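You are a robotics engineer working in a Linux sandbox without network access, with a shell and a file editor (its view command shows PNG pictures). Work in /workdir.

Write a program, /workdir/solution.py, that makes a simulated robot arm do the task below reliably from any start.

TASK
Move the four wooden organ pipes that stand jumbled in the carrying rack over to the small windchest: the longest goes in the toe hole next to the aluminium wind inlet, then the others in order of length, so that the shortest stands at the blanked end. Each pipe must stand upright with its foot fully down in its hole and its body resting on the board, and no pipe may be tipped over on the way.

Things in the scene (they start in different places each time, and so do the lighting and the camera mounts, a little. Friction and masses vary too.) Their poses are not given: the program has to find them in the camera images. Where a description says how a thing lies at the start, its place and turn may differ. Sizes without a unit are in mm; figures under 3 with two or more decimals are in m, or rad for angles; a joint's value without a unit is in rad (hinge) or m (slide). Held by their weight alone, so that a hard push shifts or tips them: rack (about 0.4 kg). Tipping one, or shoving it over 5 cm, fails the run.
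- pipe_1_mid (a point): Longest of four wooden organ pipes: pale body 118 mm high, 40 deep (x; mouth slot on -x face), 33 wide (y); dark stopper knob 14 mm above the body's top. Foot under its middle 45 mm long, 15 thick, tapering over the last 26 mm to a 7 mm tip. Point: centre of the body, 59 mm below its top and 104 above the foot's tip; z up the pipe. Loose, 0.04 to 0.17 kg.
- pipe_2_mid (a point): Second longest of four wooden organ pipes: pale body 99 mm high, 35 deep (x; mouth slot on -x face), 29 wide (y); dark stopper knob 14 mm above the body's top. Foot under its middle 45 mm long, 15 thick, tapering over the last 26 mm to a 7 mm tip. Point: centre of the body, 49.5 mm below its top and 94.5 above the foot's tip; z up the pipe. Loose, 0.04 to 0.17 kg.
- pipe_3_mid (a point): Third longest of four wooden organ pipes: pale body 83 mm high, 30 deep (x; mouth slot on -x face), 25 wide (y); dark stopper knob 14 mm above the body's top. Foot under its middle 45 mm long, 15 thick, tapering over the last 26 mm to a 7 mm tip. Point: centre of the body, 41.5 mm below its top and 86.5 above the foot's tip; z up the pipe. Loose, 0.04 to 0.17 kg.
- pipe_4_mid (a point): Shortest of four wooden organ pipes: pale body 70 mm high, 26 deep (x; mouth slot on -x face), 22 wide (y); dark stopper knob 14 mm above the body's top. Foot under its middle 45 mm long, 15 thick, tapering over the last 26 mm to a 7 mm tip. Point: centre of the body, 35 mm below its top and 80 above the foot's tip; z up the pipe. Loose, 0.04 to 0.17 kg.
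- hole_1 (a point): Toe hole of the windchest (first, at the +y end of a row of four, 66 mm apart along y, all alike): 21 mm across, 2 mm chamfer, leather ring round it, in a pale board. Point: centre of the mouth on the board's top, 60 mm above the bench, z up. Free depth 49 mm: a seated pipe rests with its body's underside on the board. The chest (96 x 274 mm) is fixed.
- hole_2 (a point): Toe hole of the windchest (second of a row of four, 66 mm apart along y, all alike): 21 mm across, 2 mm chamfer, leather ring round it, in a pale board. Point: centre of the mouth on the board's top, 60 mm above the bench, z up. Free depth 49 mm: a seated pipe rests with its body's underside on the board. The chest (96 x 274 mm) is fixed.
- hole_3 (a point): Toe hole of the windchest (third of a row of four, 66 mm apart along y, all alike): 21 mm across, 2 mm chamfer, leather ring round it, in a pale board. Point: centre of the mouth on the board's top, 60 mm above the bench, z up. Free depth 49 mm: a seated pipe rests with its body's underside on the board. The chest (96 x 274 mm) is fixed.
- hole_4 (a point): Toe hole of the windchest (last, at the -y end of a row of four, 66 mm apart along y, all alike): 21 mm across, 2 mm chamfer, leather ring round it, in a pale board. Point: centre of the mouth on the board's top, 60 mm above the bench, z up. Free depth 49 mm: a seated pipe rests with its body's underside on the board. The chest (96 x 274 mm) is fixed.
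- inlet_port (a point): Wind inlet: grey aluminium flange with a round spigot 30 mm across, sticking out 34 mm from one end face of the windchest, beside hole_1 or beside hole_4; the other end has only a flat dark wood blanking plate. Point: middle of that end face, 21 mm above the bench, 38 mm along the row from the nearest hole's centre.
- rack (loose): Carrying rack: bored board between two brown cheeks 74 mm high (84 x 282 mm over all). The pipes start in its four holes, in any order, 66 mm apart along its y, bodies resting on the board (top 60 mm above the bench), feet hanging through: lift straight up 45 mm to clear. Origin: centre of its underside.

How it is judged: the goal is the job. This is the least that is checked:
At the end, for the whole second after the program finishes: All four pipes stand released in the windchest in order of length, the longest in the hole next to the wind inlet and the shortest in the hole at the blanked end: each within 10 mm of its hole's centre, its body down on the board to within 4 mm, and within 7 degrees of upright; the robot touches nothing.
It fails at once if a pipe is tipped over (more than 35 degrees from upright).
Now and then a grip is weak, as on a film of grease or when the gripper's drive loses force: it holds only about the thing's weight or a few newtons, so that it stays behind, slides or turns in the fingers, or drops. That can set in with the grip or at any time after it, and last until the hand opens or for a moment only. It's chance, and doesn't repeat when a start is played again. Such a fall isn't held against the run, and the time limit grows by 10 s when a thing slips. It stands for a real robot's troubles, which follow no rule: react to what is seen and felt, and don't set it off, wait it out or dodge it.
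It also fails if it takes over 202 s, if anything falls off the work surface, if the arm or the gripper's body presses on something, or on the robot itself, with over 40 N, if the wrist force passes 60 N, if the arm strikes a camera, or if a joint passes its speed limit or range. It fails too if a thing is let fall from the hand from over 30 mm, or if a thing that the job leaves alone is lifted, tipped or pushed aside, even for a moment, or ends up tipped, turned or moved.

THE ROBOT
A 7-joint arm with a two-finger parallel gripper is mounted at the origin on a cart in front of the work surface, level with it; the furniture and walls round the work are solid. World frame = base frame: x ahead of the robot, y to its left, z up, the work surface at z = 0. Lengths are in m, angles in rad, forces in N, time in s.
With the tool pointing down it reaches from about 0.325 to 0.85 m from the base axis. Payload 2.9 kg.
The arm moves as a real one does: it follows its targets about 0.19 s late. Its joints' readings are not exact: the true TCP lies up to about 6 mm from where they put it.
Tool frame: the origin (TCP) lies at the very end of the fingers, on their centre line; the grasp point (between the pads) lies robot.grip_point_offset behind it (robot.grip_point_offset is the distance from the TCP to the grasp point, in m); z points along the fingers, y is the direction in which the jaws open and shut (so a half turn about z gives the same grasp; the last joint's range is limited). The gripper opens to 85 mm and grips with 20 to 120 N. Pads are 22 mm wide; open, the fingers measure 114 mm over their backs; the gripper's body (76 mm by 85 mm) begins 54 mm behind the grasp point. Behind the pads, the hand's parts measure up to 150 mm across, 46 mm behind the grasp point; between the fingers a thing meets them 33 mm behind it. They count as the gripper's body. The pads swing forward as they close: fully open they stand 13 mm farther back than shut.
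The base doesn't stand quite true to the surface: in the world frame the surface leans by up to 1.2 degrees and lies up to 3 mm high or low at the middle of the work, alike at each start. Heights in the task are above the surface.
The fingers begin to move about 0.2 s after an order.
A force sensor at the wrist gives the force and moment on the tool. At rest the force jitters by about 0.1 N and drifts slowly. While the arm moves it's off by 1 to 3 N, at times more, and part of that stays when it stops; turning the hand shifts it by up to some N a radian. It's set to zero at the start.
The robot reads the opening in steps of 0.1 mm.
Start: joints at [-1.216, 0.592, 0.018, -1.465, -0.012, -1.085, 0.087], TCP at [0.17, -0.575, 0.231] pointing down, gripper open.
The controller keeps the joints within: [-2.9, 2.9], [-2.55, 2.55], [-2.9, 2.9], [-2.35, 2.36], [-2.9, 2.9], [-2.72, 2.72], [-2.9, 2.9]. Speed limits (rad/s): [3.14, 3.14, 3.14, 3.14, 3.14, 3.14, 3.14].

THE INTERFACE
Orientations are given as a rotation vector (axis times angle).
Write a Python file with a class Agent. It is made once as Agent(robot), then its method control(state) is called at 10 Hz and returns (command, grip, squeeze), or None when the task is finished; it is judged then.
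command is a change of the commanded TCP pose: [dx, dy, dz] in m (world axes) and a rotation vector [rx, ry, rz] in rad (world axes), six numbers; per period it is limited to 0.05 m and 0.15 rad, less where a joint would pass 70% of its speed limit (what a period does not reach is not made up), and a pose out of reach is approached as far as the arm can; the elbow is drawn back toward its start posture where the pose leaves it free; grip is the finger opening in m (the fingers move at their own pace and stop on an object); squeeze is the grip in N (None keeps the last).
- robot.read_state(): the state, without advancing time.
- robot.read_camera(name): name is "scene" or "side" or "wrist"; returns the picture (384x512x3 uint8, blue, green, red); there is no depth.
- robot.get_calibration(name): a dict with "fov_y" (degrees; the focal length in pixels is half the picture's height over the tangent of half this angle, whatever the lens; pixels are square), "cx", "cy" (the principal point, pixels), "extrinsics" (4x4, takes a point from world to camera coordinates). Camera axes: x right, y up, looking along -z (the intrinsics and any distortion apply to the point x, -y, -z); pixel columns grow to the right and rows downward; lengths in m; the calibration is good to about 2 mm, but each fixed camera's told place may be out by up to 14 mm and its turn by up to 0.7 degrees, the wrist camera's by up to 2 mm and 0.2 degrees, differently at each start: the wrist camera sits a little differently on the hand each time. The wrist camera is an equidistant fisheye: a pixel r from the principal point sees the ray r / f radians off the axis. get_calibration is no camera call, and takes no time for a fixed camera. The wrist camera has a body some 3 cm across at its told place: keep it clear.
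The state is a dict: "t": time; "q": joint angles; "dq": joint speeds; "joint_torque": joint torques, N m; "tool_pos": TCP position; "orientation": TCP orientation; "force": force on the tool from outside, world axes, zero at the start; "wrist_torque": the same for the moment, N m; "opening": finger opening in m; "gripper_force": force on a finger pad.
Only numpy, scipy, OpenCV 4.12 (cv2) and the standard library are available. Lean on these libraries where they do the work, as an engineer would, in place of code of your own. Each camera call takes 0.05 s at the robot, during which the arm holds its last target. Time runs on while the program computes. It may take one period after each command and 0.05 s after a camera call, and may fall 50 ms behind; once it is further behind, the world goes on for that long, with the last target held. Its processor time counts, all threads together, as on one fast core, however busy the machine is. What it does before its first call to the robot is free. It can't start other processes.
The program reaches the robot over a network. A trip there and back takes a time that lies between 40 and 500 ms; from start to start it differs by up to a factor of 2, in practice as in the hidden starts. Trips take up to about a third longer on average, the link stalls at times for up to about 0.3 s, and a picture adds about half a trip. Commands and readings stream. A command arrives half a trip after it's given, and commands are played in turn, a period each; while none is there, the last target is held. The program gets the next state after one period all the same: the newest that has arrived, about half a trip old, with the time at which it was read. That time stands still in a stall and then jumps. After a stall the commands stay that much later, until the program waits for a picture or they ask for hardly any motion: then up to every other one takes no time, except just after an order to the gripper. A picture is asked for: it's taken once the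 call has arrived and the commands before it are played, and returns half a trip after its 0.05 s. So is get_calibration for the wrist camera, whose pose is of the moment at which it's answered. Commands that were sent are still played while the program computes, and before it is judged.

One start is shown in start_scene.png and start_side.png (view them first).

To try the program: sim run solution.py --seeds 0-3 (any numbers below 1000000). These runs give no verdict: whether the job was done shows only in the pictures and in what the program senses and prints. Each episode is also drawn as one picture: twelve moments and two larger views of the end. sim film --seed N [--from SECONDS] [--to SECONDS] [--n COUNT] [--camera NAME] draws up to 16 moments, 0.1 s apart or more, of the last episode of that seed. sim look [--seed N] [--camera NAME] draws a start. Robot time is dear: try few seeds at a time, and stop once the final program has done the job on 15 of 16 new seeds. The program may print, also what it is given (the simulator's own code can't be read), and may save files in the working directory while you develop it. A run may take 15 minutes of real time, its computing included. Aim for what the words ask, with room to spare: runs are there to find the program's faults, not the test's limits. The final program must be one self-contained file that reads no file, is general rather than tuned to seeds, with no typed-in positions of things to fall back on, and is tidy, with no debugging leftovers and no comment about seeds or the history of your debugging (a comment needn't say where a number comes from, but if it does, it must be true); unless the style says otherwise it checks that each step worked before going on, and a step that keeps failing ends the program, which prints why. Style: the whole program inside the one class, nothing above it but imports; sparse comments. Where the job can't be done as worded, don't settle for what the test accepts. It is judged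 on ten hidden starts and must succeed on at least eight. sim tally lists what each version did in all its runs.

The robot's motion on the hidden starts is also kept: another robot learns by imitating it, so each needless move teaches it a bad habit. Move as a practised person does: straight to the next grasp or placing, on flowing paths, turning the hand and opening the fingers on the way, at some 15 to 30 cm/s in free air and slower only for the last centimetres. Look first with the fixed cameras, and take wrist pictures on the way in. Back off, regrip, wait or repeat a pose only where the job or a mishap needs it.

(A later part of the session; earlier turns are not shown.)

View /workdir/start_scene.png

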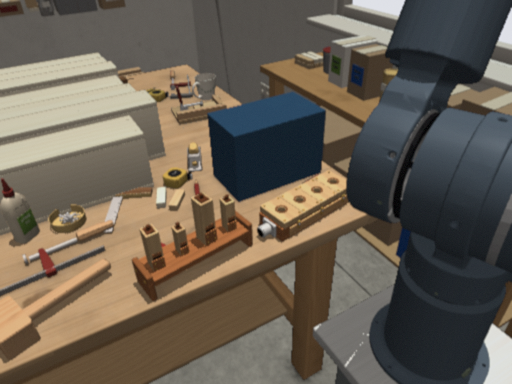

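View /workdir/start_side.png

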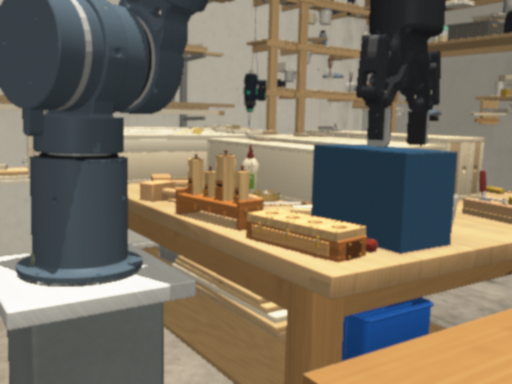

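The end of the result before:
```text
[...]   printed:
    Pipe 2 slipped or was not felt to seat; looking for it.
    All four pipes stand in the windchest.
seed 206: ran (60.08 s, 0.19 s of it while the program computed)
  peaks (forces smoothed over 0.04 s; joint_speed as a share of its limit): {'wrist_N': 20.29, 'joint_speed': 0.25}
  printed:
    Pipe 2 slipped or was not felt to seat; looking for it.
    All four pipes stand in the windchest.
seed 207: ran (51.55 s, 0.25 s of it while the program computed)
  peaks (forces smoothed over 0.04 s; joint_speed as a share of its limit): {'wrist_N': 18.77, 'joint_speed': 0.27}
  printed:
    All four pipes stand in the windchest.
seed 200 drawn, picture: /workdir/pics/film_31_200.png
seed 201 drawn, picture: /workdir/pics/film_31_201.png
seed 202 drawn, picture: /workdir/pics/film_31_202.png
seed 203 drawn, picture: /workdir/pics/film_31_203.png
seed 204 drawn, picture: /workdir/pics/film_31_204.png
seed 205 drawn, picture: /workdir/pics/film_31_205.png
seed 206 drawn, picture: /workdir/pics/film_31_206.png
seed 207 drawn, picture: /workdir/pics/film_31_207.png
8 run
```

```bash
cd /workdir && md5sum solution.py && python3 -c "
import cv2,numpy as np
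ims=[cv2.imread(f'pics/film_31_{s}.png') for s in range(200,208)]
print(ims[0].shape)
ims=[i[-450:] for i in ims]
ims=[cv2.resize(i,None,fx=0.8,fy=0.8,interpolation=cv2.INTER_AREA) for i in ims]
cv2.imwrite('pics/endA.png',np.vstack(ims[:4]));cv2.imwrite('pics/endB.png',np.vstack(ims[4:]))
"
```

View /workdir/pics/endA.png

View /workdir/pics/endB.png

```text
e7a926d380f226ca4ea5ea0103bf4d58  solution.py
(1125, 1200, 3)
```

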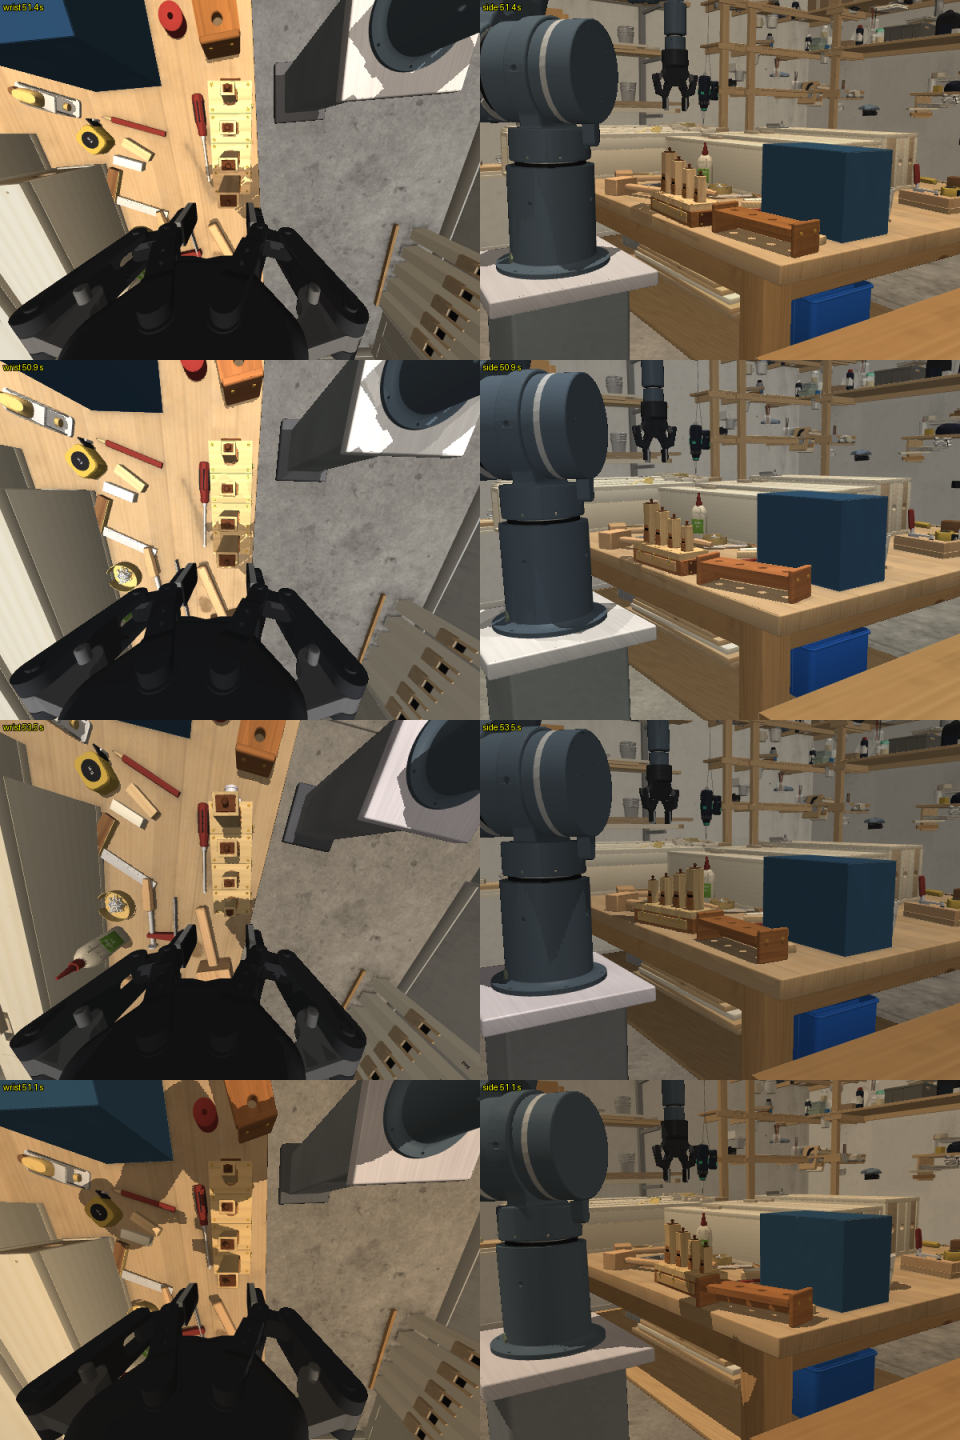

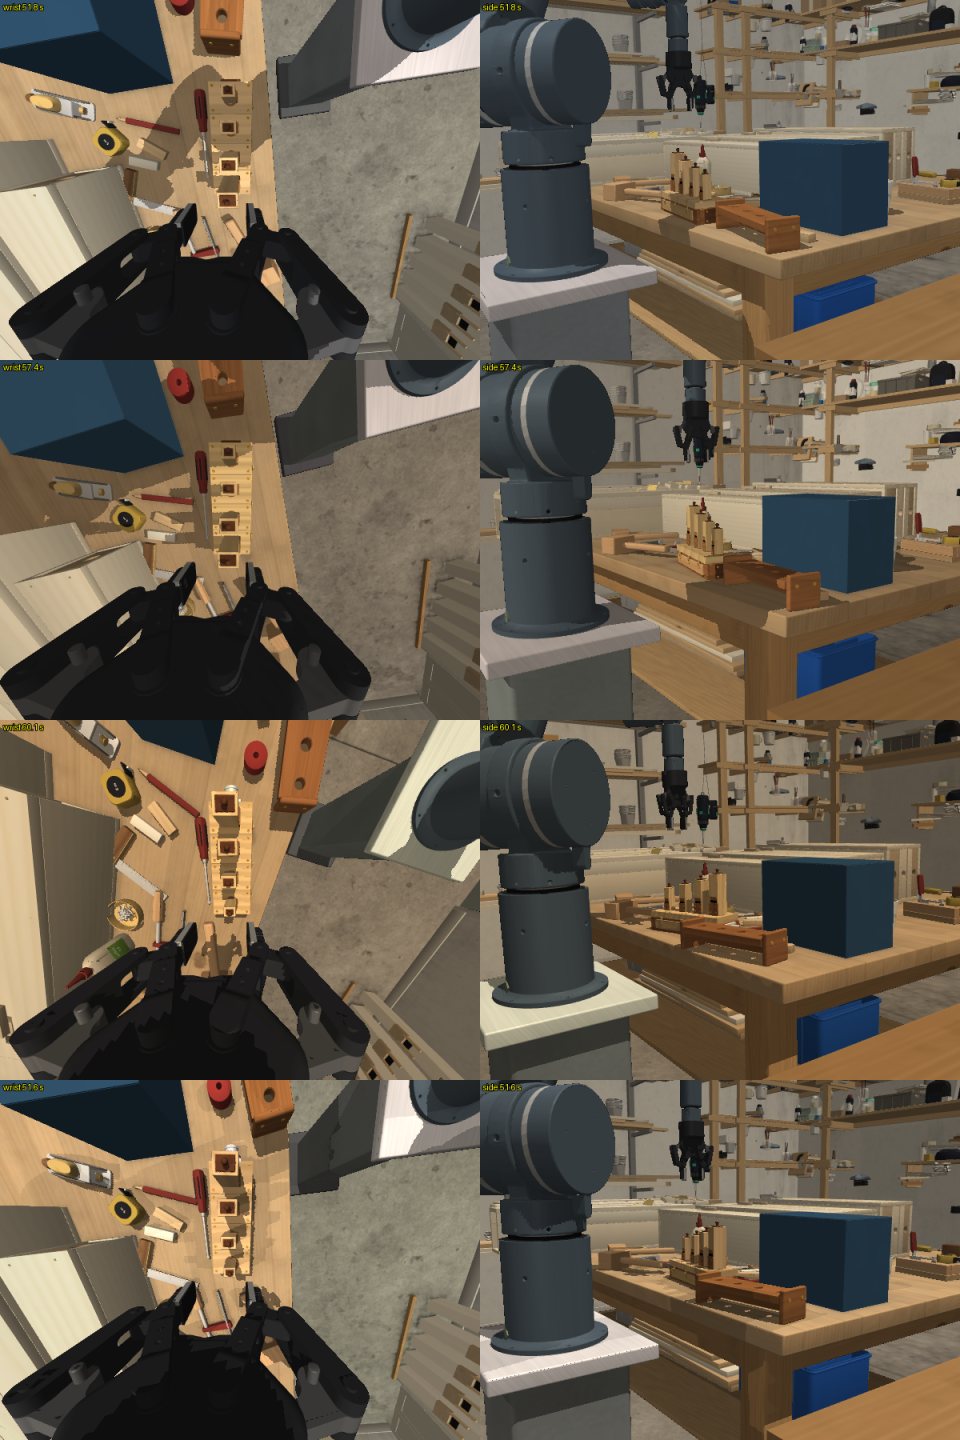

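```bash
cd /workdir && sim run solution.py --seeds 208-215 2>&1 | tail -80
```

```text
seed 208: ran (50.69 s, 0.23 s of it while the program computed)
  peaks (forces smoothed over 0.04 s; joint_speed as a share of its limit): {'wrist_N': 17.44, 'joint_speed': 0.25}
  printed:
    All four pipes stand in the windchest.
seed 209: ran (53.25 s, 0.28 s of it while the program computed)
  peaks (forces smoothed over 0.04 s; joint_speed as a share of its limit): {'wrist_N': 28.54, 'joint_speed': 0.28}
  printed:
    All four pipes stand in the windchest.
seed 210: ran (54.03 s, 0.29 s of it while the program computed)
  peaks (forces smoothed over 0.04 s; joint_speed as a share of its limit): {'wrist_N': 24.08, 'joint_speed': 0.36}
  printed:
    All four pipes stand in the windchest.
seed 211: ran (50.62 s, 0.17 s of it while the program computed)
  peaks (forces smoothed over 0.04 s; joint_speed as a share of its limit): {'wrist_N': 19.91, 'joint_speed': 0.22}
  printed:
    All four pipes stand in the windchest.
seed 212: ran (51.18 s, 0.24 s of it while the program computed)
  peaks (forces smoothed over 0.04 s; joint_speed as a share of its limit): {'wrist_N': 25.64, 'joint_speed': 0.26}
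  printed:
    All four pipes stand in the windchest.
seed 213: ran (50.68 s, 0.27 s of it while the program computed)
  peaks (forces smoothed over 0.04 s; joint_speed as a share of its limit): {'wrist_N': 22.79, 'joint_speed': 0.26}
  printed:
    All four pipes stand in the windchest.
seed 214: ran (51.68 s, 0.22 s of it while the program computed)
  peaks (forces smoothed over 0.04 s; joint_speed as a share of its limit): {'wrist_N': 32.08, 'joint_speed': 0.28}
  printed:
    All four pipes stand in the windchest.
seed 215: ran (45.13 s, 0.26 s of it while the program computed)
  peaks (forces smoothed over 0.04 s; joint_speed as a share of its limit): {'wrist_N': 22.29, 'joint_speed': 0.27}
  printed:
    Stopped: pipe 4 and its hole cannot be made out
seed 208 drawn, picture: /workdir/pics/film_39_208.png
seed 209 drawn, picture: /workdir/pics/film_39_209.png
seed 210 drawn, picture: /workdir/pics/film_39_210.png
seed 211 drawn, picture: /workdir/pics/film_39_211.png
seed 212 drawn, picture: /workdir/pics/film_39_212.png
seed 213 drawn, picture: /workdir/pics/film_39_213.png
seed 214 drawn, picture: /workdir/pics/film_39_214.png
seed 215 drawn, picture: /workdir/pics/film_39_215.png
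8 run
```

View /workdir/pics/film_39_215.png

```bash
cd /workdir && cat solution.py
```

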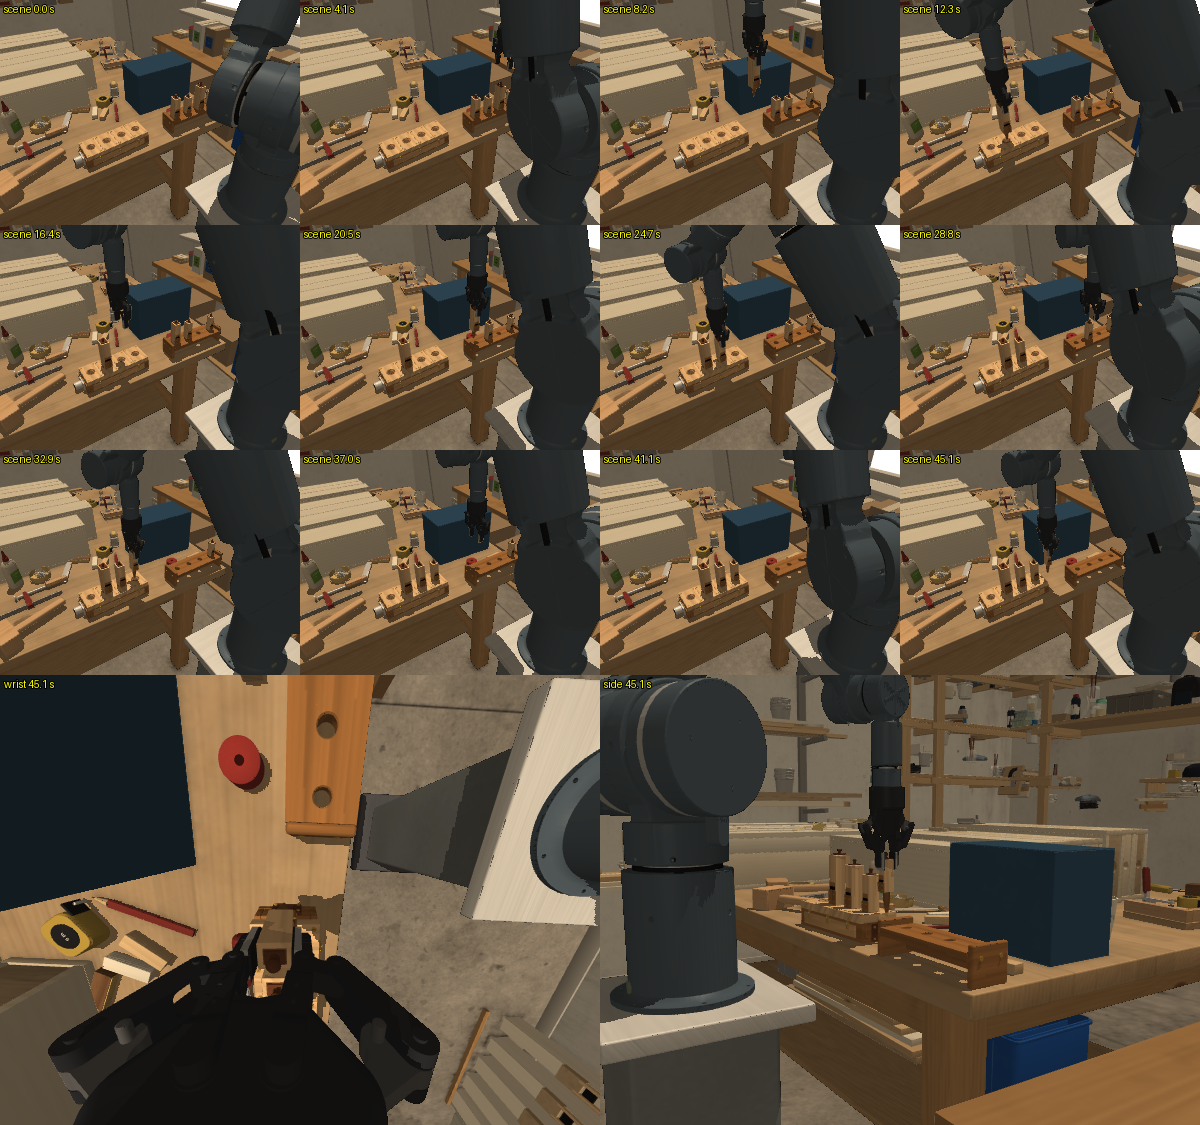

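```text
import itertools

import cv2
import numpy as np
from scipy.spatial import ConvexHull
from scipy.spatial.transform import Rotation


class Agent:
    """Moves four organ pipes from their rack to the windchest, longest first."""

    # Body depth, width and height of the pipes, longest first.
    SIZE = np.array([[40, 33, 118], [35, 29, 99], [30, 25, 83], [26, 22, 70]]) / 1000
    ROW = np.array([[0, y, 0] for y in (-0.099, -0.033, 0.033, 0.099)])
    BOARD, FOOT, KNOB = 0.060, 0.045, 0.014
    WALL, RING = 0.005, 0.0163  # rim round a stopper, outer radius of a leather ring
    BITE = 0.029  # how far the fingertips reach down a pipe
    HOVER = (0.025, 0.014, 0.012, 0.012)  # tip over the board for the aiming picture
    SQUEEZE = 20.0
    SURE = 1.2  # least score of a pipe's top that tells it from a shorter pipe's
    UP = np.array([0.0, 0.0, 1.0])

    def __init__(self, robot):
        cv2.setNumThreads(1)
        self.robot = robot
        self.state = robot.read_state()
        self.pos = np.array(self.state["tool_pos"])
        self.rot = Rotation.from_rotvec(self.state["orientation"])
        self.grip = self.state["opening"]
        self.step = np.zeros(3)
        self.slacks = []  # target less reading, whenever the arm has come to rest
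        self.slots = {}  # rack slot of each pipe not yet moved
        self.tops = {}  # pose of the top of each standing pipe
        self.held = None  # pose of the held pipe's top in the tool frame
        self.found = {}  # holes measured with the wrist camera
        self.sounded = False  # whether the chest's height has been felt
        self.job = self.run()

    def control(self, state):
        self.state = state
        try:
            pos, rot = next(self.job)
        except StopIteration:
            return None
        except RuntimeError as error:
            print("Stopped:", error)
            return None
        command = np.r_[pos - self.pos, (rot * self.rot.inv()).as_rotvec()]
        self.pos, self.rot, self.step = pos, rot, command[:3]
        return command, self.grip, self.SQUEEZE

    # ---- geometry and pictures ----

    @staticmethod
    def frame(pos, yaw=0.0, rot=None):
        T = np.eye(4)
        T[:3, :3] = (Rotation.from_euler("z", yaw) if rot is None else rot).as_matrix()
        T[:3, 3] = pos
        return T

    @staticmethod
    def apply(T, pts):
        return np.asarray(pts) @ T[:3, :3].T + T[:3, 3]

    @staticmethod
    def yaw_of(T):
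        return np.arctan2(T[1, 0], T[0, 0])

    @staticmethod
    def grid(*axes):
        return np.stack(np.meshgrid(*axes, indexing="ij"), -1).reshape(-1, len(axes))

    @staticmethod
    def spread(poses, pts):
        """Model points under each of many (x, y, z, yaw) poses."""
        c, s = np.cos(poses[:, 3:]), np.sin(poses[:, 3:])
        x, y, z = np.asarray(pts).T
        return np.stack([c * x - s * y, s * x + c * y, 0 * c + z], -1) + poses[:, None, :3]

    @staticmethod
    def make_view(image, cal, extrinsics, fisheye):
        b, g, r = cv2.split(cv2.GaussianBlur(image.astype(np.float32), (0, 0), 0.6) + 4)
        # "pale" tells pale wood from brown wood and leather, in light and shadow alike.
        return dict(T=extrinsics, fisheye=fisheye, centre=np.array([cal["cx"], cal["cy"]]),
                    f=image.shape[0] / 2 / np.tan(np.radians(cal["fov_y"]) / 2),
                    pale=np.log(g / r), blue=np.log(b / r), light=np.log(g), green=g, seen=np.ones_like(g))

    def project(self, view, pts):
        pts = np.asarray(pts)
        x, y, z = cv2.transform(pts.reshape(-1, 1, 3), view["T"][:3])[:, 0].T
        r = np.sqrt(x * x + y * y) + 1e-9
        scale = view["f"] * (np.arctan2(r, -z) / r if view["fisheye"] else -1 / z)
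        uv = np.stack([view["centre"][0] + scale * x, view["centre"][1] - scale * y], -1)
        return uv.reshape(pts.shape[:-1] + (2,))

    @staticmethod
    def pixels(image, uv):
        flat = uv.reshape(-1, 2).astype(np.float32)
        padded = np.vstack([flat, np.zeros((-len(flat) % 256, 2), np.float32)]).reshape(-1, 256, 2)
        out = cv2.remap(image, padded, None, cv2.INTER_LINEAR, borderMode=cv2.BORDER_REPLICATE)
        return out.ravel()[:len(flat)].reshape(uv.shape[:-1])

    def sample(self, view, name, pts):
        return self.pixels(view[name], self.project(view, pts))

    @staticmethod
    def circle(n):
        a = np.arange(n) * 2 * np.pi / n
        return np.c_[np.cos(a), np.sin(a), 0 * a]

    # ---- first look, with the fixed cameras ----

    def find_chest(self, view, centre, half, yaws, step, pull=0.0):
        """Best row of four ringed holes on the board's plane: (pose, score)."""
        xs, ys = (np.arange(c - h, c + h, step) for c, h in zip(centre, half))
        uv = self.project(view, self.grid(xs, ys, [centre[2]])).reshape(len(xs), len(ys), 2)
        pale, light, blue = (self.pixels(view[name], uv) for name in ("pale", "light", "blue"))

        def shifted(image, by):
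            M = np.array([[1, 0, -by[1] / step], [0, 1, -by[0] / step]])
            return cv2.warpAffine(image, M, image.shape[1::-1], borderMode=cv2.BORDER_REPLICATE)

        # Wide grey patches are the robot, standing in the way.
        grey = ((blue > -0.15) & (light < 4.8)).astype(np.uint8)
        grey = cv2.dilate(cv2.erode(grey, np.ones((int(0.027 / step),) * 2)), np.ones((int(0.033 / step),) * 2))
        seen = (grey == 0) & (self.pixels(view["seen"], uv) > 0.99)
        seen &= (np.abs(uv - view["centre"]) < view["centre"]).all(-1)
        cue = np.dstack([np.minimum(pale, 0) / 0.07, light / 0.2, seen]).astype(np.float32)
        count, total, square = 1e-3, 0, 0
        for d in self.circle(12):
            board, leather = shifted(cue, d * 0.021), shifted(cue, d * (self.RING - 0.002))
            side = np.clip(board - leather, -1, 1) @ np.float32([0.5, 0.5, 0])
            weight = board[..., 2] * leather[..., 2]
            count, total, square = count + weight, total + weight * side, square + weight * side ** 2
        # A ring must stand out evenly all round; its hidden parts get a neutral score.
        ring = (total - np.sqrt(np.maximum(square * count - total ** 2, 0)) + 0.25 * (12 - count)) / 12
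        if not view["fisheye"]:
            ring = cv2.dilate(ring, cv2.getStructuringElement(cv2.MORPH_CROSS, (3, 3)))
        cost = pull * np.hypot(xs[:, None] - centre[0], ys - centre[1])
        best = (-np.inf,)
        for yaw, scale in itertools.product(yaws, (0.975, 1, 1.025)):
            scores = sum(shifted(ring, p) for p in self.apply(self.frame(0, yaw), self.ROW * scale)) / 4 - cost
            best = max(best, (scores.max(), scores.argmax(), yaw))
        i, j = np.unravel_index(best[1], ring.shape)
        return self.frame([xs[i], ys[j], centre[2]], best[2]), best[0]

    def find_rack(self, view):
        """Rack pose at its board, the slot of each pipe, and a score."""
        along = np.linspace(-0.115, 0.115, 8)
        brown = np.vstack([self.grid([-0.036], along, [0]), self.grid([-0.042], along, [-0.009]),
                           self.grid([-0.036, 0, 0.036], [0.141], [-0.052, -0.02, 0.008]),
                           self.grid([-0.04], [-0.134], [-0.052, -0.03, -0.015, 0.005])])
        clear = np.vstack([self.grid([-0.042], along[1:-1], [-0.02, -0.032]), self.grid([0.054], along, [0]),
                           self.grid([-0.03, 0, 0.03], [0.148], [-0.06]),
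                           self.grid([-0.048], [-0.146], [-0.045, -0.02, 0.005])])
        spots = self.grid(np.arange(0.3, 0.8, 0.008), np.arange(-0.6, 0.6, 0.008), [self.BOARD])
        bench = np.median(self.sample(view, "pale", spots)[self.sample(view, "blue", spots) < -0.4])
        view["brown"] = np.clip((bench - 0.06 - view["pale"]) / 0.12, 0, 1)

        def fit(poses):
            return np.concatenate([self.sample(view, "brown", self.spread(part, brown)).mean(1)
                                   - self.sample(view, "brown", self.spread(part, clear)).mean(1)
                                   for part in np.array_split(poses, len(poses) // 300 + 1)])

        spots = spots[self.sample(view, "brown", spots + [-0.036, 0, 0]) > 0.4]
        yaws = np.arange(-0.7, 0.71, 0.05)
        poses = np.c_[np.repeat(spots, len(yaws), 0), np.tile(yaws, len(spots))]
        if not len(poses):
            return None, None, 0
        near = np.arange(-0.012, 0.0121, 0.002)
        poses = poses[fit(poses).argmax()] + self.grid(near, near, [0], np.arange(-0.075, 0.076, 0.025))
        tops = np.zeros((4, 4, len(poses)))
        for k, (depth, width, height) in enumerate(self.SIZE):
            x, y = depth / 2 - 0.002, width / 2 - 0.002
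            pts = np.array([[0, 0, 0.001], [-x, y, 0], [-x, -y, 0], [x, y, 0], [-x, 0, -0.008], [0, y, -0.008]])
            for slot, place in enumerate(self.ROW):
                uv = self.project(view, self.spread(poses, pts + place + [0, 0, height]))
                pale, light = self.pixels(view["pale"], uv), self.pixels(view["light"], uv)
                cue = np.minimum((pale[:, 1:] - pale[:, :1]) / 0.15 + 0.3, (light[:, 1:] - light[:, :1]) / 0.4 + 0.2)
                wood = np.clip(np.minimum(bench + 0.1 - pale[:, 0], pale[:, 0] - bench + 0.55) / 0.08, 0, 1)
                tops[k, slot] = np.clip(cue, 0, 1).mean(1) * wood
        orders = np.array(list(itertools.permutations(range(4))))
        scores = (tops[np.arange(4), orders].mean(1) + fit(poses)) / 2
        order, best = np.unravel_index(scores.argmax(), scores.shape)
        return self.frame(poses[best, :3], poses[best, 3]), list(orders[order]), scores.max()

    def inlet_cue(self, view, chest, end, slack):
        """Share of a spigot, at the given end of the chest, that shows as bare metal."""
        spigot = self.grid([-0.008, 0, 0.008], end * np.array([0.146, 0.155, 0.164]), [-0.046, -0.039, -0.032])
        near = np.linspace(-slack, slack, 7)
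        uv = self.project(view, self.apply(chest, spigot) + self.grid(near, near, near / 2)[:, None])
        metal = (np.abs(self.pixels(view["blue"], uv) + 0.03) < 0.24) & (self.pixels(view["light"], uv) > 4.2)
        return metal.mean(1).max()

    # ---- close looks, with the wrist camera ----

    def rim(self, k, inset, n):
        """Points round the top of pipe k, set in from its outline, and their outward normals."""
        x, y = self.SIZE[k, :2] / 2 - inset
        u = np.linspace(-0.75, 0.75, n)
        pts = np.vstack([self.grid([-x, x], u * (y + inset - self.WALL), [0]),
                         self.grid(u * (x + inset - self.WALL), [-y, y], [0])])
        out = np.vstack([self.grid([-1, 1], 0 * u, [0]), self.grid(0 * u, [-1, 1], [0])])
        return pts, out

    def rim_score(self, view, k, poses):
        pts = np.vstack([self.rim(k, self.WALL + side, 4)[0] for side in (-0.0015, 0.0015)])
        scores = []
        for part in np.array_split(poses, len(poses) // 500 + 1):
            uv = self.project(view, self.spread(part, pts)).reshape(len(part), 2, -1, 2)
            pale, light = self.pixels(view["pale"], uv), self.pixels(view["light"], uv)
            cue = np.minimum((pale[:, 0] - pale[:, 1]) / 0.08, (light[:, 0] - light[:, 1]) / 0.3)
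            scores.append(np.clip(cue, 0, 1).mean(1))
        return np.concatenate(scores)

    def fit_edges(self, view, pose, pts, out, sign, brown, sigma):
        """Move pose until the model's level edges lie on the picture's: (pose, which were matched).

        sign is +1 where the picture gets brighter along out, -1 where darker; brown marks edges
        whose darker side must also be browner; sigma is the prior spread of the pose.
        """
        def image_points(x, p):
            return self.project(view, self.apply(pose @ self.frame(x[:3], rot=Rotation.from_rotvec(x[3:])), p))

        def gap(x):
            return ((image_points(x, pts) - target) * normal).sum(1)

        x, sigma = np.zeros(6), np.array(sigma)
        along = np.cross([0, 0, 1], out)
        for reach in (3.0, 2.0):
            uv = image_points(x, pts)
            normal = (image_points(x, pts + along * 1e-3) - uv)[:, ::-1] * [1, -1]
            normal *= np.sign((normal * (image_points(x, pts + out * 1e-3) - uv)).sum(1))[:, None]
            normal /= np.linalg.norm(normal, axis=1)[:, None]
            steps = np.arange(-reach - 1, reach + 1.01, 0.25)
            line = uv[:, None] + steps[:, None] * normal[:, None]
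            pale, green = self.pixels(view["pale"], line), self.pixels(view["green"], line)
            pale = np.pad(pale, ((0, 0), (4, 4)), "edge")
            hue = (pale[:, 16:] - pale[:, :-16]) * sign[:, None]
            slope = (green[:, 8:] - green[:, :-8]) * sign[:, None] * (~brown[:, None] | (hue > 0.02))
            peak = slope.max(1)
            top = np.maximum(slope - 0.7 * peak[:, None], 0)
            offset = top @ steps[4:-4] / (top.sum(1) + 1e-9)
            good = (peak > 0.08 * green.mean(1)) & (np.abs(offset) < reach - 0.3)
            good &= self.pixels(view["seen"], uv) > 0.99
            target = uv + offset[:, None] * normal
            J = np.array([(gap(x + e * 1e-5) - gap(x)) / 1e-5 for e in np.eye(6)]).T
            for scale in (2.0, 1.0, 0.6, 0.5):
                r = gap(x)
                w = good / (1 + (r / scale) ** 2)
                x = x - np.linalg.solve(J.T @ (J * w[:, None]) + np.diag(sigma ** -2.0),
                                        J.T @ (w * r) + x / sigma ** 2)
        matched = good & (np.abs(gap(x)) < 0.8)
        return pose @ self.frame(x[:3], rot=Rotation.from_rotvec(x[3:])), matched

    def find_top(self, view, k, guess, reach):
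        """Pose of the top of standing pipe k near a guess, and a score."""
        near = np.arange(-reach, reach + 1e-4, 0.002)
        poses = np.r_[guess[:3, 3], self.yaw_of(guess)] + self.grid(near, near, [0], np.linspace(-0.3, 0.3, 5))
        best = poses[self.rim_score(view, k, poses).argmax()]
        near = np.arange(-0.0016, 0.0017, 0.0008)
        poses = best + self.grid(near, near, [0], np.arange(-0.12, 0.13, 0.04))
        scores = self.rim_score(view, k, poses)
        best = poses[scores.argmax()]
        (inner, out), (outer, _) = self.rim(k, self.WALL, 8), self.rim(k, 0, 8)
        top, matched = self.fit_edges(view, self.frame(best[:3], best[3]), np.r_[inner, outer], np.r_[out, out],
                                      np.repeat([1, -1], 32), np.full(64, True), [0.01, 0.01, 0.005, 1e-4, 1e-4, 0.2])
        return top, scores.max() + matched.mean()

    def find_held(self, view, k, guess):
        """Pose of the top of the pipe in the fingers, which may have slid or swung, and a score."""
        depth, width, height = self.SIZE[k]
        shifts = self.grid(range(-3, 4), range(-8, 9), range(-30, 7, 2)) / 1000
        poses = np.c_[self.apply(guess, shifts), np.full(len(shifts), self.yaw_of(guess))]
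        scores = self.rim_score(view, k, poses)
        best = (scores - 8 * np.linalg.norm(shifts, axis=1)).argmax()
        (inner, out), (outer, _) = self.rim(k, self.WALL, 8), self.rim(k, 0, 8)
< truncated lines 278-377 >
... self.robot.read_camera(name)
        self.state = self.robot.read_state()
        if name != "wrist":
            cal = self.robot.get_calibration(name)
            return self.make_view(image, cal, np.array(cal["extrinsics"]), False)
        self.slacks.append(self.pos - self.state["tool_pos"])
        return self.make_view(image, self.wrist_cal, self.hand_eye @ np.linalg.inv(self.tool()), True)

    def survey(self):
        self.wrist_cal = self.robot.get_calibration("wrist")
        self.hand_eye = np.array(self.wrist_cal["extrinsics"]) @ self.tool()
        for _ in range(3):
            scene, side = self.look("scene"), self.look("side")
            self.chest, chest_score = self.find_chest(scene, (0.55, 0, self.BOARD), (0.25, 0.6),
                                                      np.arange(-0.7, 0.71, 0.035), 0.003)
            self.rack, slots, rack_score = self.find_rack(scene)
            inlet = self.inlet_cue(scene, self.chest, 1, 0.006) - 0.5 * max(
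                self.inlet_cue(scene, self.chest, -1, 0.006), self.inlet_cue(side, self.chest, -1, 0.025))
            if chest_score > 0.35 and rack_score > 0.25:
                break
        else:
            raise RuntimeError("the rack and the windchest were not both found")
        self.holes = self.ROW[::-1] if inlet > 0 else self.ROW
        self.slots = dict(enumerate(slots))
        self.tops = {k: self.in_rack(k, slot) for k, slot in self.slots.items()}

    def in_rack(self, k, slot):
        return self.rack @ self.frame(self.ROW[slot] + [0, 0, self.SIZE[k, 2]])

    def in_chest(self, k):
        return self.chest @ self.frame(self.holes[k] + [0, 0, self.SIZE[k, 2]])

    def mask_pipes(self, view, tops):
        for k, top in tops.items():
            x, y, h = self.SIZE[k] * [0.5, 0.5, 1] + 0.001
            corners = np.vstack([self.grid([-x, x], [-y, y], [0, -h / 2, -h]), [[0, 0, self.KNOB]]])
            outline = cv2.convexHull(self.project(view, self.apply(top, corners)).round().astype(np.int32))
            cv2.fillConvexPoly(view["seen"], outline, 0)

    def pushed(self, base, limit):
        return self.state["force"][2] - base > limit

    def lost(self, k):
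        return self.state["opening"] < self.SIZE[k, 0] - 0.005

    def weak(self):
        return self.state["gripper_force"] < 0.4 * self.SQUEEZE

    def release(self, k):
        self.grip = self.SIZE[k, 0] + 0.024
        if not (yield from self.until(self.hold(30), lambda: self.state["opening"] > self.SIZE[k, 0] + 0.005)):
            raise RuntimeError("the fingers do not open")

    def yield_to_contact(self):
        """Take back the targets that ran ahead of a blocked hand."""
        height = self.state["tool_pos"][2] + 0.0003
        while height > self.pos[2] + 1e-6:
            yield self.pos + self.UP * min(height - self.pos[2], 0.03), self.rot

    def look_over(self, k, clearance):
        hover = self.tops[k][:3, 3] + self.UP * clearance
        yield from self.follow(self.route(self.pos, hover, 0, 0.09), 0.28,
                               self.hand(hover, self.yaw_of(self.tops[k])), (0.15, 0.95))
        yield from self.hold(3)
        return self.look("wrist")

    def approach(self, k):
        """Come over pipe k in the rack and measure it, putting right a mistaken order of the pipes."""
        for _ in range(5):
            view = yield from self.look_over(k, 0.05 if self.found else 0.075)
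            here = self.slots[k]
            for j in sorted(self.slots, key=lambda j: abs(self.slots[j] - here)):
                guess = self.in_rack(k, self.slots[j])
                top, score = self.find_top(view, k, guess, 0.03 if self.found else 0.04)
                if score > self.SURE:
                    self.rack[:3, 3] += top[:3, 3] - guess[:3, 3]
                    if not self.found:
                        self.chest[2, 3] = self.rack[2, 3]
                    break
            else:
                j = min(self.slots, key=lambda j: (self.slots[j] - here - 1) % 4)
            self.slots[k], self.slots[j] = self.slots[j], here
            self.tops.update({i: self.in_rack(i, slot) for i, slot in self.slots.items()})
            if score > self.SURE and j == k:
                self.tops[k] = top
                return
        raise RuntimeError(f"pipe {k + 1} stands neither in the rack nor in its hole")

    def grasp(self, k):
        """Take pipe k by the top of its body, jaws across the row; tell whether it is held."""
        top, base = self.tops[k], self.state["force"][2]
        goal = top[:3, 3] - self.UP * self.BITE + np.median(self.slacks, 0)
        descent = self.follow(goal + np.outer([self.BITE + 0.025, 0.01, 0], self.UP), np.array([0.15, 0.15, 0.06]),
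                              self.hand(goal, self.yaw_of(top)), (0, 0.6), 0.3)
        if (yield from self.until(descent, lambda: self.pushed(base, 10))):
            yield from self.yield_to_contact()
            return False
        self.grip = 0.0
        # Easing up offsets the pads' forward swing as they close.
        closing = ((goal + self.UP * np.clip(0.0005 * (i - 1), 0, 0.001), self.rot) for i in range(25))
        yield from self.until(closing, lambda: not self.weak() or self.state["opening"] < self.SIZE[k, 0] + 0.002)
        yield from self.until(self.hold(3), lambda: not self.weak())
        if self.weak() or self.lost(k) or self.state["opening"] > self.SIZE[k, 0] + 0.006:
            yield from self.release(k)
            return False
        self.held = np.linalg.inv(self.tool()) @ self.tops.pop(k)
        self.held[:3, :3] = Rotation.from_euler("xz", [np.pi, -np.pi / 2]).as_matrix()
        self.held[1, 3] = 0
        self.slacks.append(goal - self.state["tool_pos"])
        return True

    def seated(self, k):
        """Tool position and orientation at which the held pipe stands in its hole."""
        # The inlet's inner end juts into the hole beside it, so the longest pipe keeps to the far side.
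        hole = self.apply(self.chest, self.holes[k] - (k == 0) * 0.003 * np.sign(self.holes[0]))
        rot = self.hand(hole, self.yaw_of(self.chest))
        # A slight tilt is the bench's own lean; only what goes beyond it is taken out.
        tilt = np.cross(rot.apply(self.held[:3, 2]), self.UP)
        rot = Rotation.from_rotvec(tilt * max(0, 1 - 0.025 / (np.linalg.norm(tilt) + 1e-9))) * rot
        foot = rot.apply(self.apply(self.held, -self.UP * (self.SIZE[k, 2] + 0.015)))
        return hole - self.UP * 0.015 - foot + np.median(self.slacks, 0), rot

    def carry(self, k):
        """Lift pipe k clear and bring its tip just over its hole; tell whether it got there."""
        start, start_rot = self.pos, self.rot
        floor = self.apply(self.tool() @ self.held, -self.UP * self.SIZE[k, 2])[2]

        def slipping():
            return self.lost(k) or (self.weak() and np.hypot(*(self.pos - start)[:2]) < 0.003)

        for retry in (True, False):
            pos, rot = self.seated(k)
            hover = pos + self.UP * (self.FOOT + (self.HOVER[k] if self.found else 0.1))
            clear = np.r_[start[:2], max(start[2] + self.FOOT + 0.045, self.pos[2])]
            path = self.route(clear, hover + self.UP * (0.04 if self.found else 0),
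                              self.SIZE[k, 2] + self.FOOT + self.held[2, 3], 0.06)
            path = np.vstack([self.pos + self.UP * 0.01, path, hover])
            steps = self.follow(path, np.r_[0.06, np.full(len(path) - 2, 0.25), 0.12], rot, (0.25, 0.85))
            if not (yield from self.until(itertools.chain(steps, self.hold(2 if self.found else 3)), slipping)):
                break
            yield from self.brake()
            if (yield from self.until(self.hold(2), lambda: self.lost(k))):
                return False
            top, score = self.find_held(self.look("wrist"), k, self.tool() @ self.held)
            if score < 0.6 or self.lost(k):
                return False
            self.held = np.linalg.inv(self.tool()) @ top
            if self.weak() or self.held[2, 3] > 0.008 - self.BITE or not retry:
                drop = top[2, 3] - self.SIZE[k, 2] - floor
                yield from self.lower(k, np.r_[start[:2], self.pos[2] - drop], start_rot, 0.005)
                yield from self.release(k)
                return False
        if self.found:
            return True
        if not self.aim(k, 0.2):
            return False
        pos, rot = self.seated(k)
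        yield from self.follow(pos + np.outer([self.FOOT + 0.05, self.FOOT + self.HOVER[k]], self.UP),
                               np.array([0.15, 0.12]), rot, (0, 0.7), 0.3)
        yield from self.hold(2)
        return True

    def aim(self, k, reach):
        """Measure the held pipe and its hole in one picture; tell whether the pipe is still held."""
        for _ in range(3):
            view = self.look("wrist")
            if self.lost(k):
                return False
            top, score = self.find_held(view, k, self.tool() @ self.held)
            self.mask_pipes(view, {**self.tops, k: top})
            chest, _ = self.find_chest(view, self.chest[:3, 3], (0.04 + reach / 4, 0.13 + reach / 2),
                                       [self.yaw_of(self.chest)], 0.0015, 0.3 / reach)
            in_sight = self.holes[self.holes[:, 1] < self.holes[k, 1] + 0.07]
            chest, counts = self.fit_rings(view, chest, in_sight, [0.01, 0.01, 0.003, 1e-4, 1e-4, 0.03])
            if score > 0.6 and counts.sum() >= 7:
                break
        else:
            raise RuntimeError(f"pipe {k + 1} and its hole cannot be made out")
        # Height and direction need two rings; a single one only places its own hole.
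        several = (counts > 16).sum() > 1
        if self.sounded or not several:
            chest[2, 3] = self.chest[2, 3]
        own, count = self.fit_rings(view, chest, self.holes[k:k + 1], [0.003, 0.003, 1e-5, 1e-5, 1e-5, 1e-5])
        hole = self.found[k] = self.apply(own if count[0] >= (14 if several else 7) else chest, self.holes[k])
        yaw = self.yaw_of(chest if several else self.chest)
        if k > 0 and not several:
            dx, dy, _ = (hole - self.found[0]) * np.sign(self.holes[k, 1] - self.holes[0, 1])
            yaw = np.arctan2(-dx, dy)
        self.chest = self.frame(hole, yaw) @ self.frame(-self.holes[k])
        self.held = np.linalg.inv(self.tool()) @ top
        return True

    def lower(self, k, pos, rot, doubt):
        """Go down to pos, creeping once within doubt of it: height above pos at contact, or None."""
        base, offset = self.state["force"][2], self.pos[2] - self.state["tool_pos"][2]
        heights = np.minimum([self.FOOT + 0.005, 0.024, 0.008, doubt], self.pos[2] - pos[2])
        steps = self.follow(pos + np.outer(heights, self.UP), np.array([0.05, 0.05, 0.035, 0.025]), rot, (0, 0.4), 0.3)

        def creep():
            # The target never runs far ahead of the last reading, which bounds the force however late that is.
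            while self.pos[2] > pos[2] - 0.009 and self.state["t"] < deadline:
                limit = min(pos[2] + doubt / 2, self.state["tool_pos"][2] - 0.003)
                yield self.pos - self.UP * np.clip(self.pos[2] - limit, 0, 0.0005), rot

        deadline = self.state["t"] + 10
        stopped = ((yield from self.until(steps, lambda: self.pushed(base, 5) or self.lost(k)))
                   or (yield from self.until(creep(), lambda: self.pushed(base, 2.4) or self.lost(k))))
        short = self.state["tool_pos"][2] + offset - pos[2]
        if not stopped or self.lost(k):
            return None
        if short < 0.008:
            self.grip = self.SIZE[k, 0] + 0.024
        yield from self.yield_to_contact()
        return short

    def seat(self, k):
        """Lower the held pipe into its hole and let go; tell whether it was felt to rest on the board."""
        for _ in range(3):
            if not self.aim(k, 0.03):
                return False
            short = yield from self.lower(k, *self.seated(k), 0.003 if self.sounded else 0.005)
            if short is None or short < 0.008:
                felt = short is not None and short > -0.006
                if felt:
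                    # A late contact may be the pipe sliding in the fingers, so it counts for little.
                    self.chest[2, 3] += max(short * (0.5 if self.sounded else 1), -0.0015)
                    self.sounded = True
                yield from self.release(k)
                return felt
            yield from self.follow([self.pos + self.UP * max(self.FOOT + self.HOVER[k] - short, 0.01)], 0.1, blend=0.3)
            yield from self.hold(2)
        raise RuntimeError(f"pipe {k + 1} does not go into its hole")

    def check(self, view, k):
        """Pose of pipe k's top if it shows near its hole, and whether it is down in that hole."""
        top, score = self.find_top(view, k, self.in_chest(k), 0.02)
        error = top[:3, 3] - self.in_chest(k)[:3, 3]
        if score < 1.0:
            return None, False
        return top, np.hypot(*error[:2]) < 0.008 and error[2] < 0.006

    def transfer(self, k):
        """Bring pipe k to its hole, from the rack or from wherever a slip has left it standing."""
        for _ in range(6):
            self.grip = np.clip(self.grip, self.SIZE[k, 0] + 0.024, self.SIZE[k, 0] + 0.03)
            if k in self.slots:
                yield from self.approach(k)
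            else:
                top, down = self.check((yield from self.look_over(k, 0.06)), k)
                if down:
                    return
                if top is None:
                    raise RuntimeError(f"pipe {k + 1} has fallen beside its hole")
                self.tops[k] = top
            if not (yield from self.grasp(k)):
                continue
            done = (yield from self.carry(k)) and (yield from self.seat(k))
            if k not in self.slots or np.hypot(*(self.pos - self.in_chest(k)[:3, 3])[:2]) < 0.04:
                self.slots.pop(k, None)
            self.tops[k] = self.in_rack(k, self.slots[k]) if k in self.slots else self.in_chest(k)
            if done:
                return
            print(f"Pipe {k + 1} slipped or was not felt to seat; looking for it.")
        raise RuntimeError(f"pipe {k + 1} could not be brought to its hole")

    def run(self):
        self.survey()
        doubtful = range(4)
        for _ in range(2):
            for k in doubtful:
                yield from self.transfer(k)
            yield from self.follow(self.route(self.pos, self.apply(self.chest, [0, 0.05, 0.24]), 0, 0.09), 0.25)
            yield from self.hold(2)
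            view = self.look("wrist")
            doubtful = [k for k in range(4) if not self.check(view, k)[1]]
            if not doubtful:
                print("All four pipes stand in the windchest.")
                return
        raise RuntimeError(f"pipes {[k + 1 for k in doubtful]} are not seen to stand in their holes")
```

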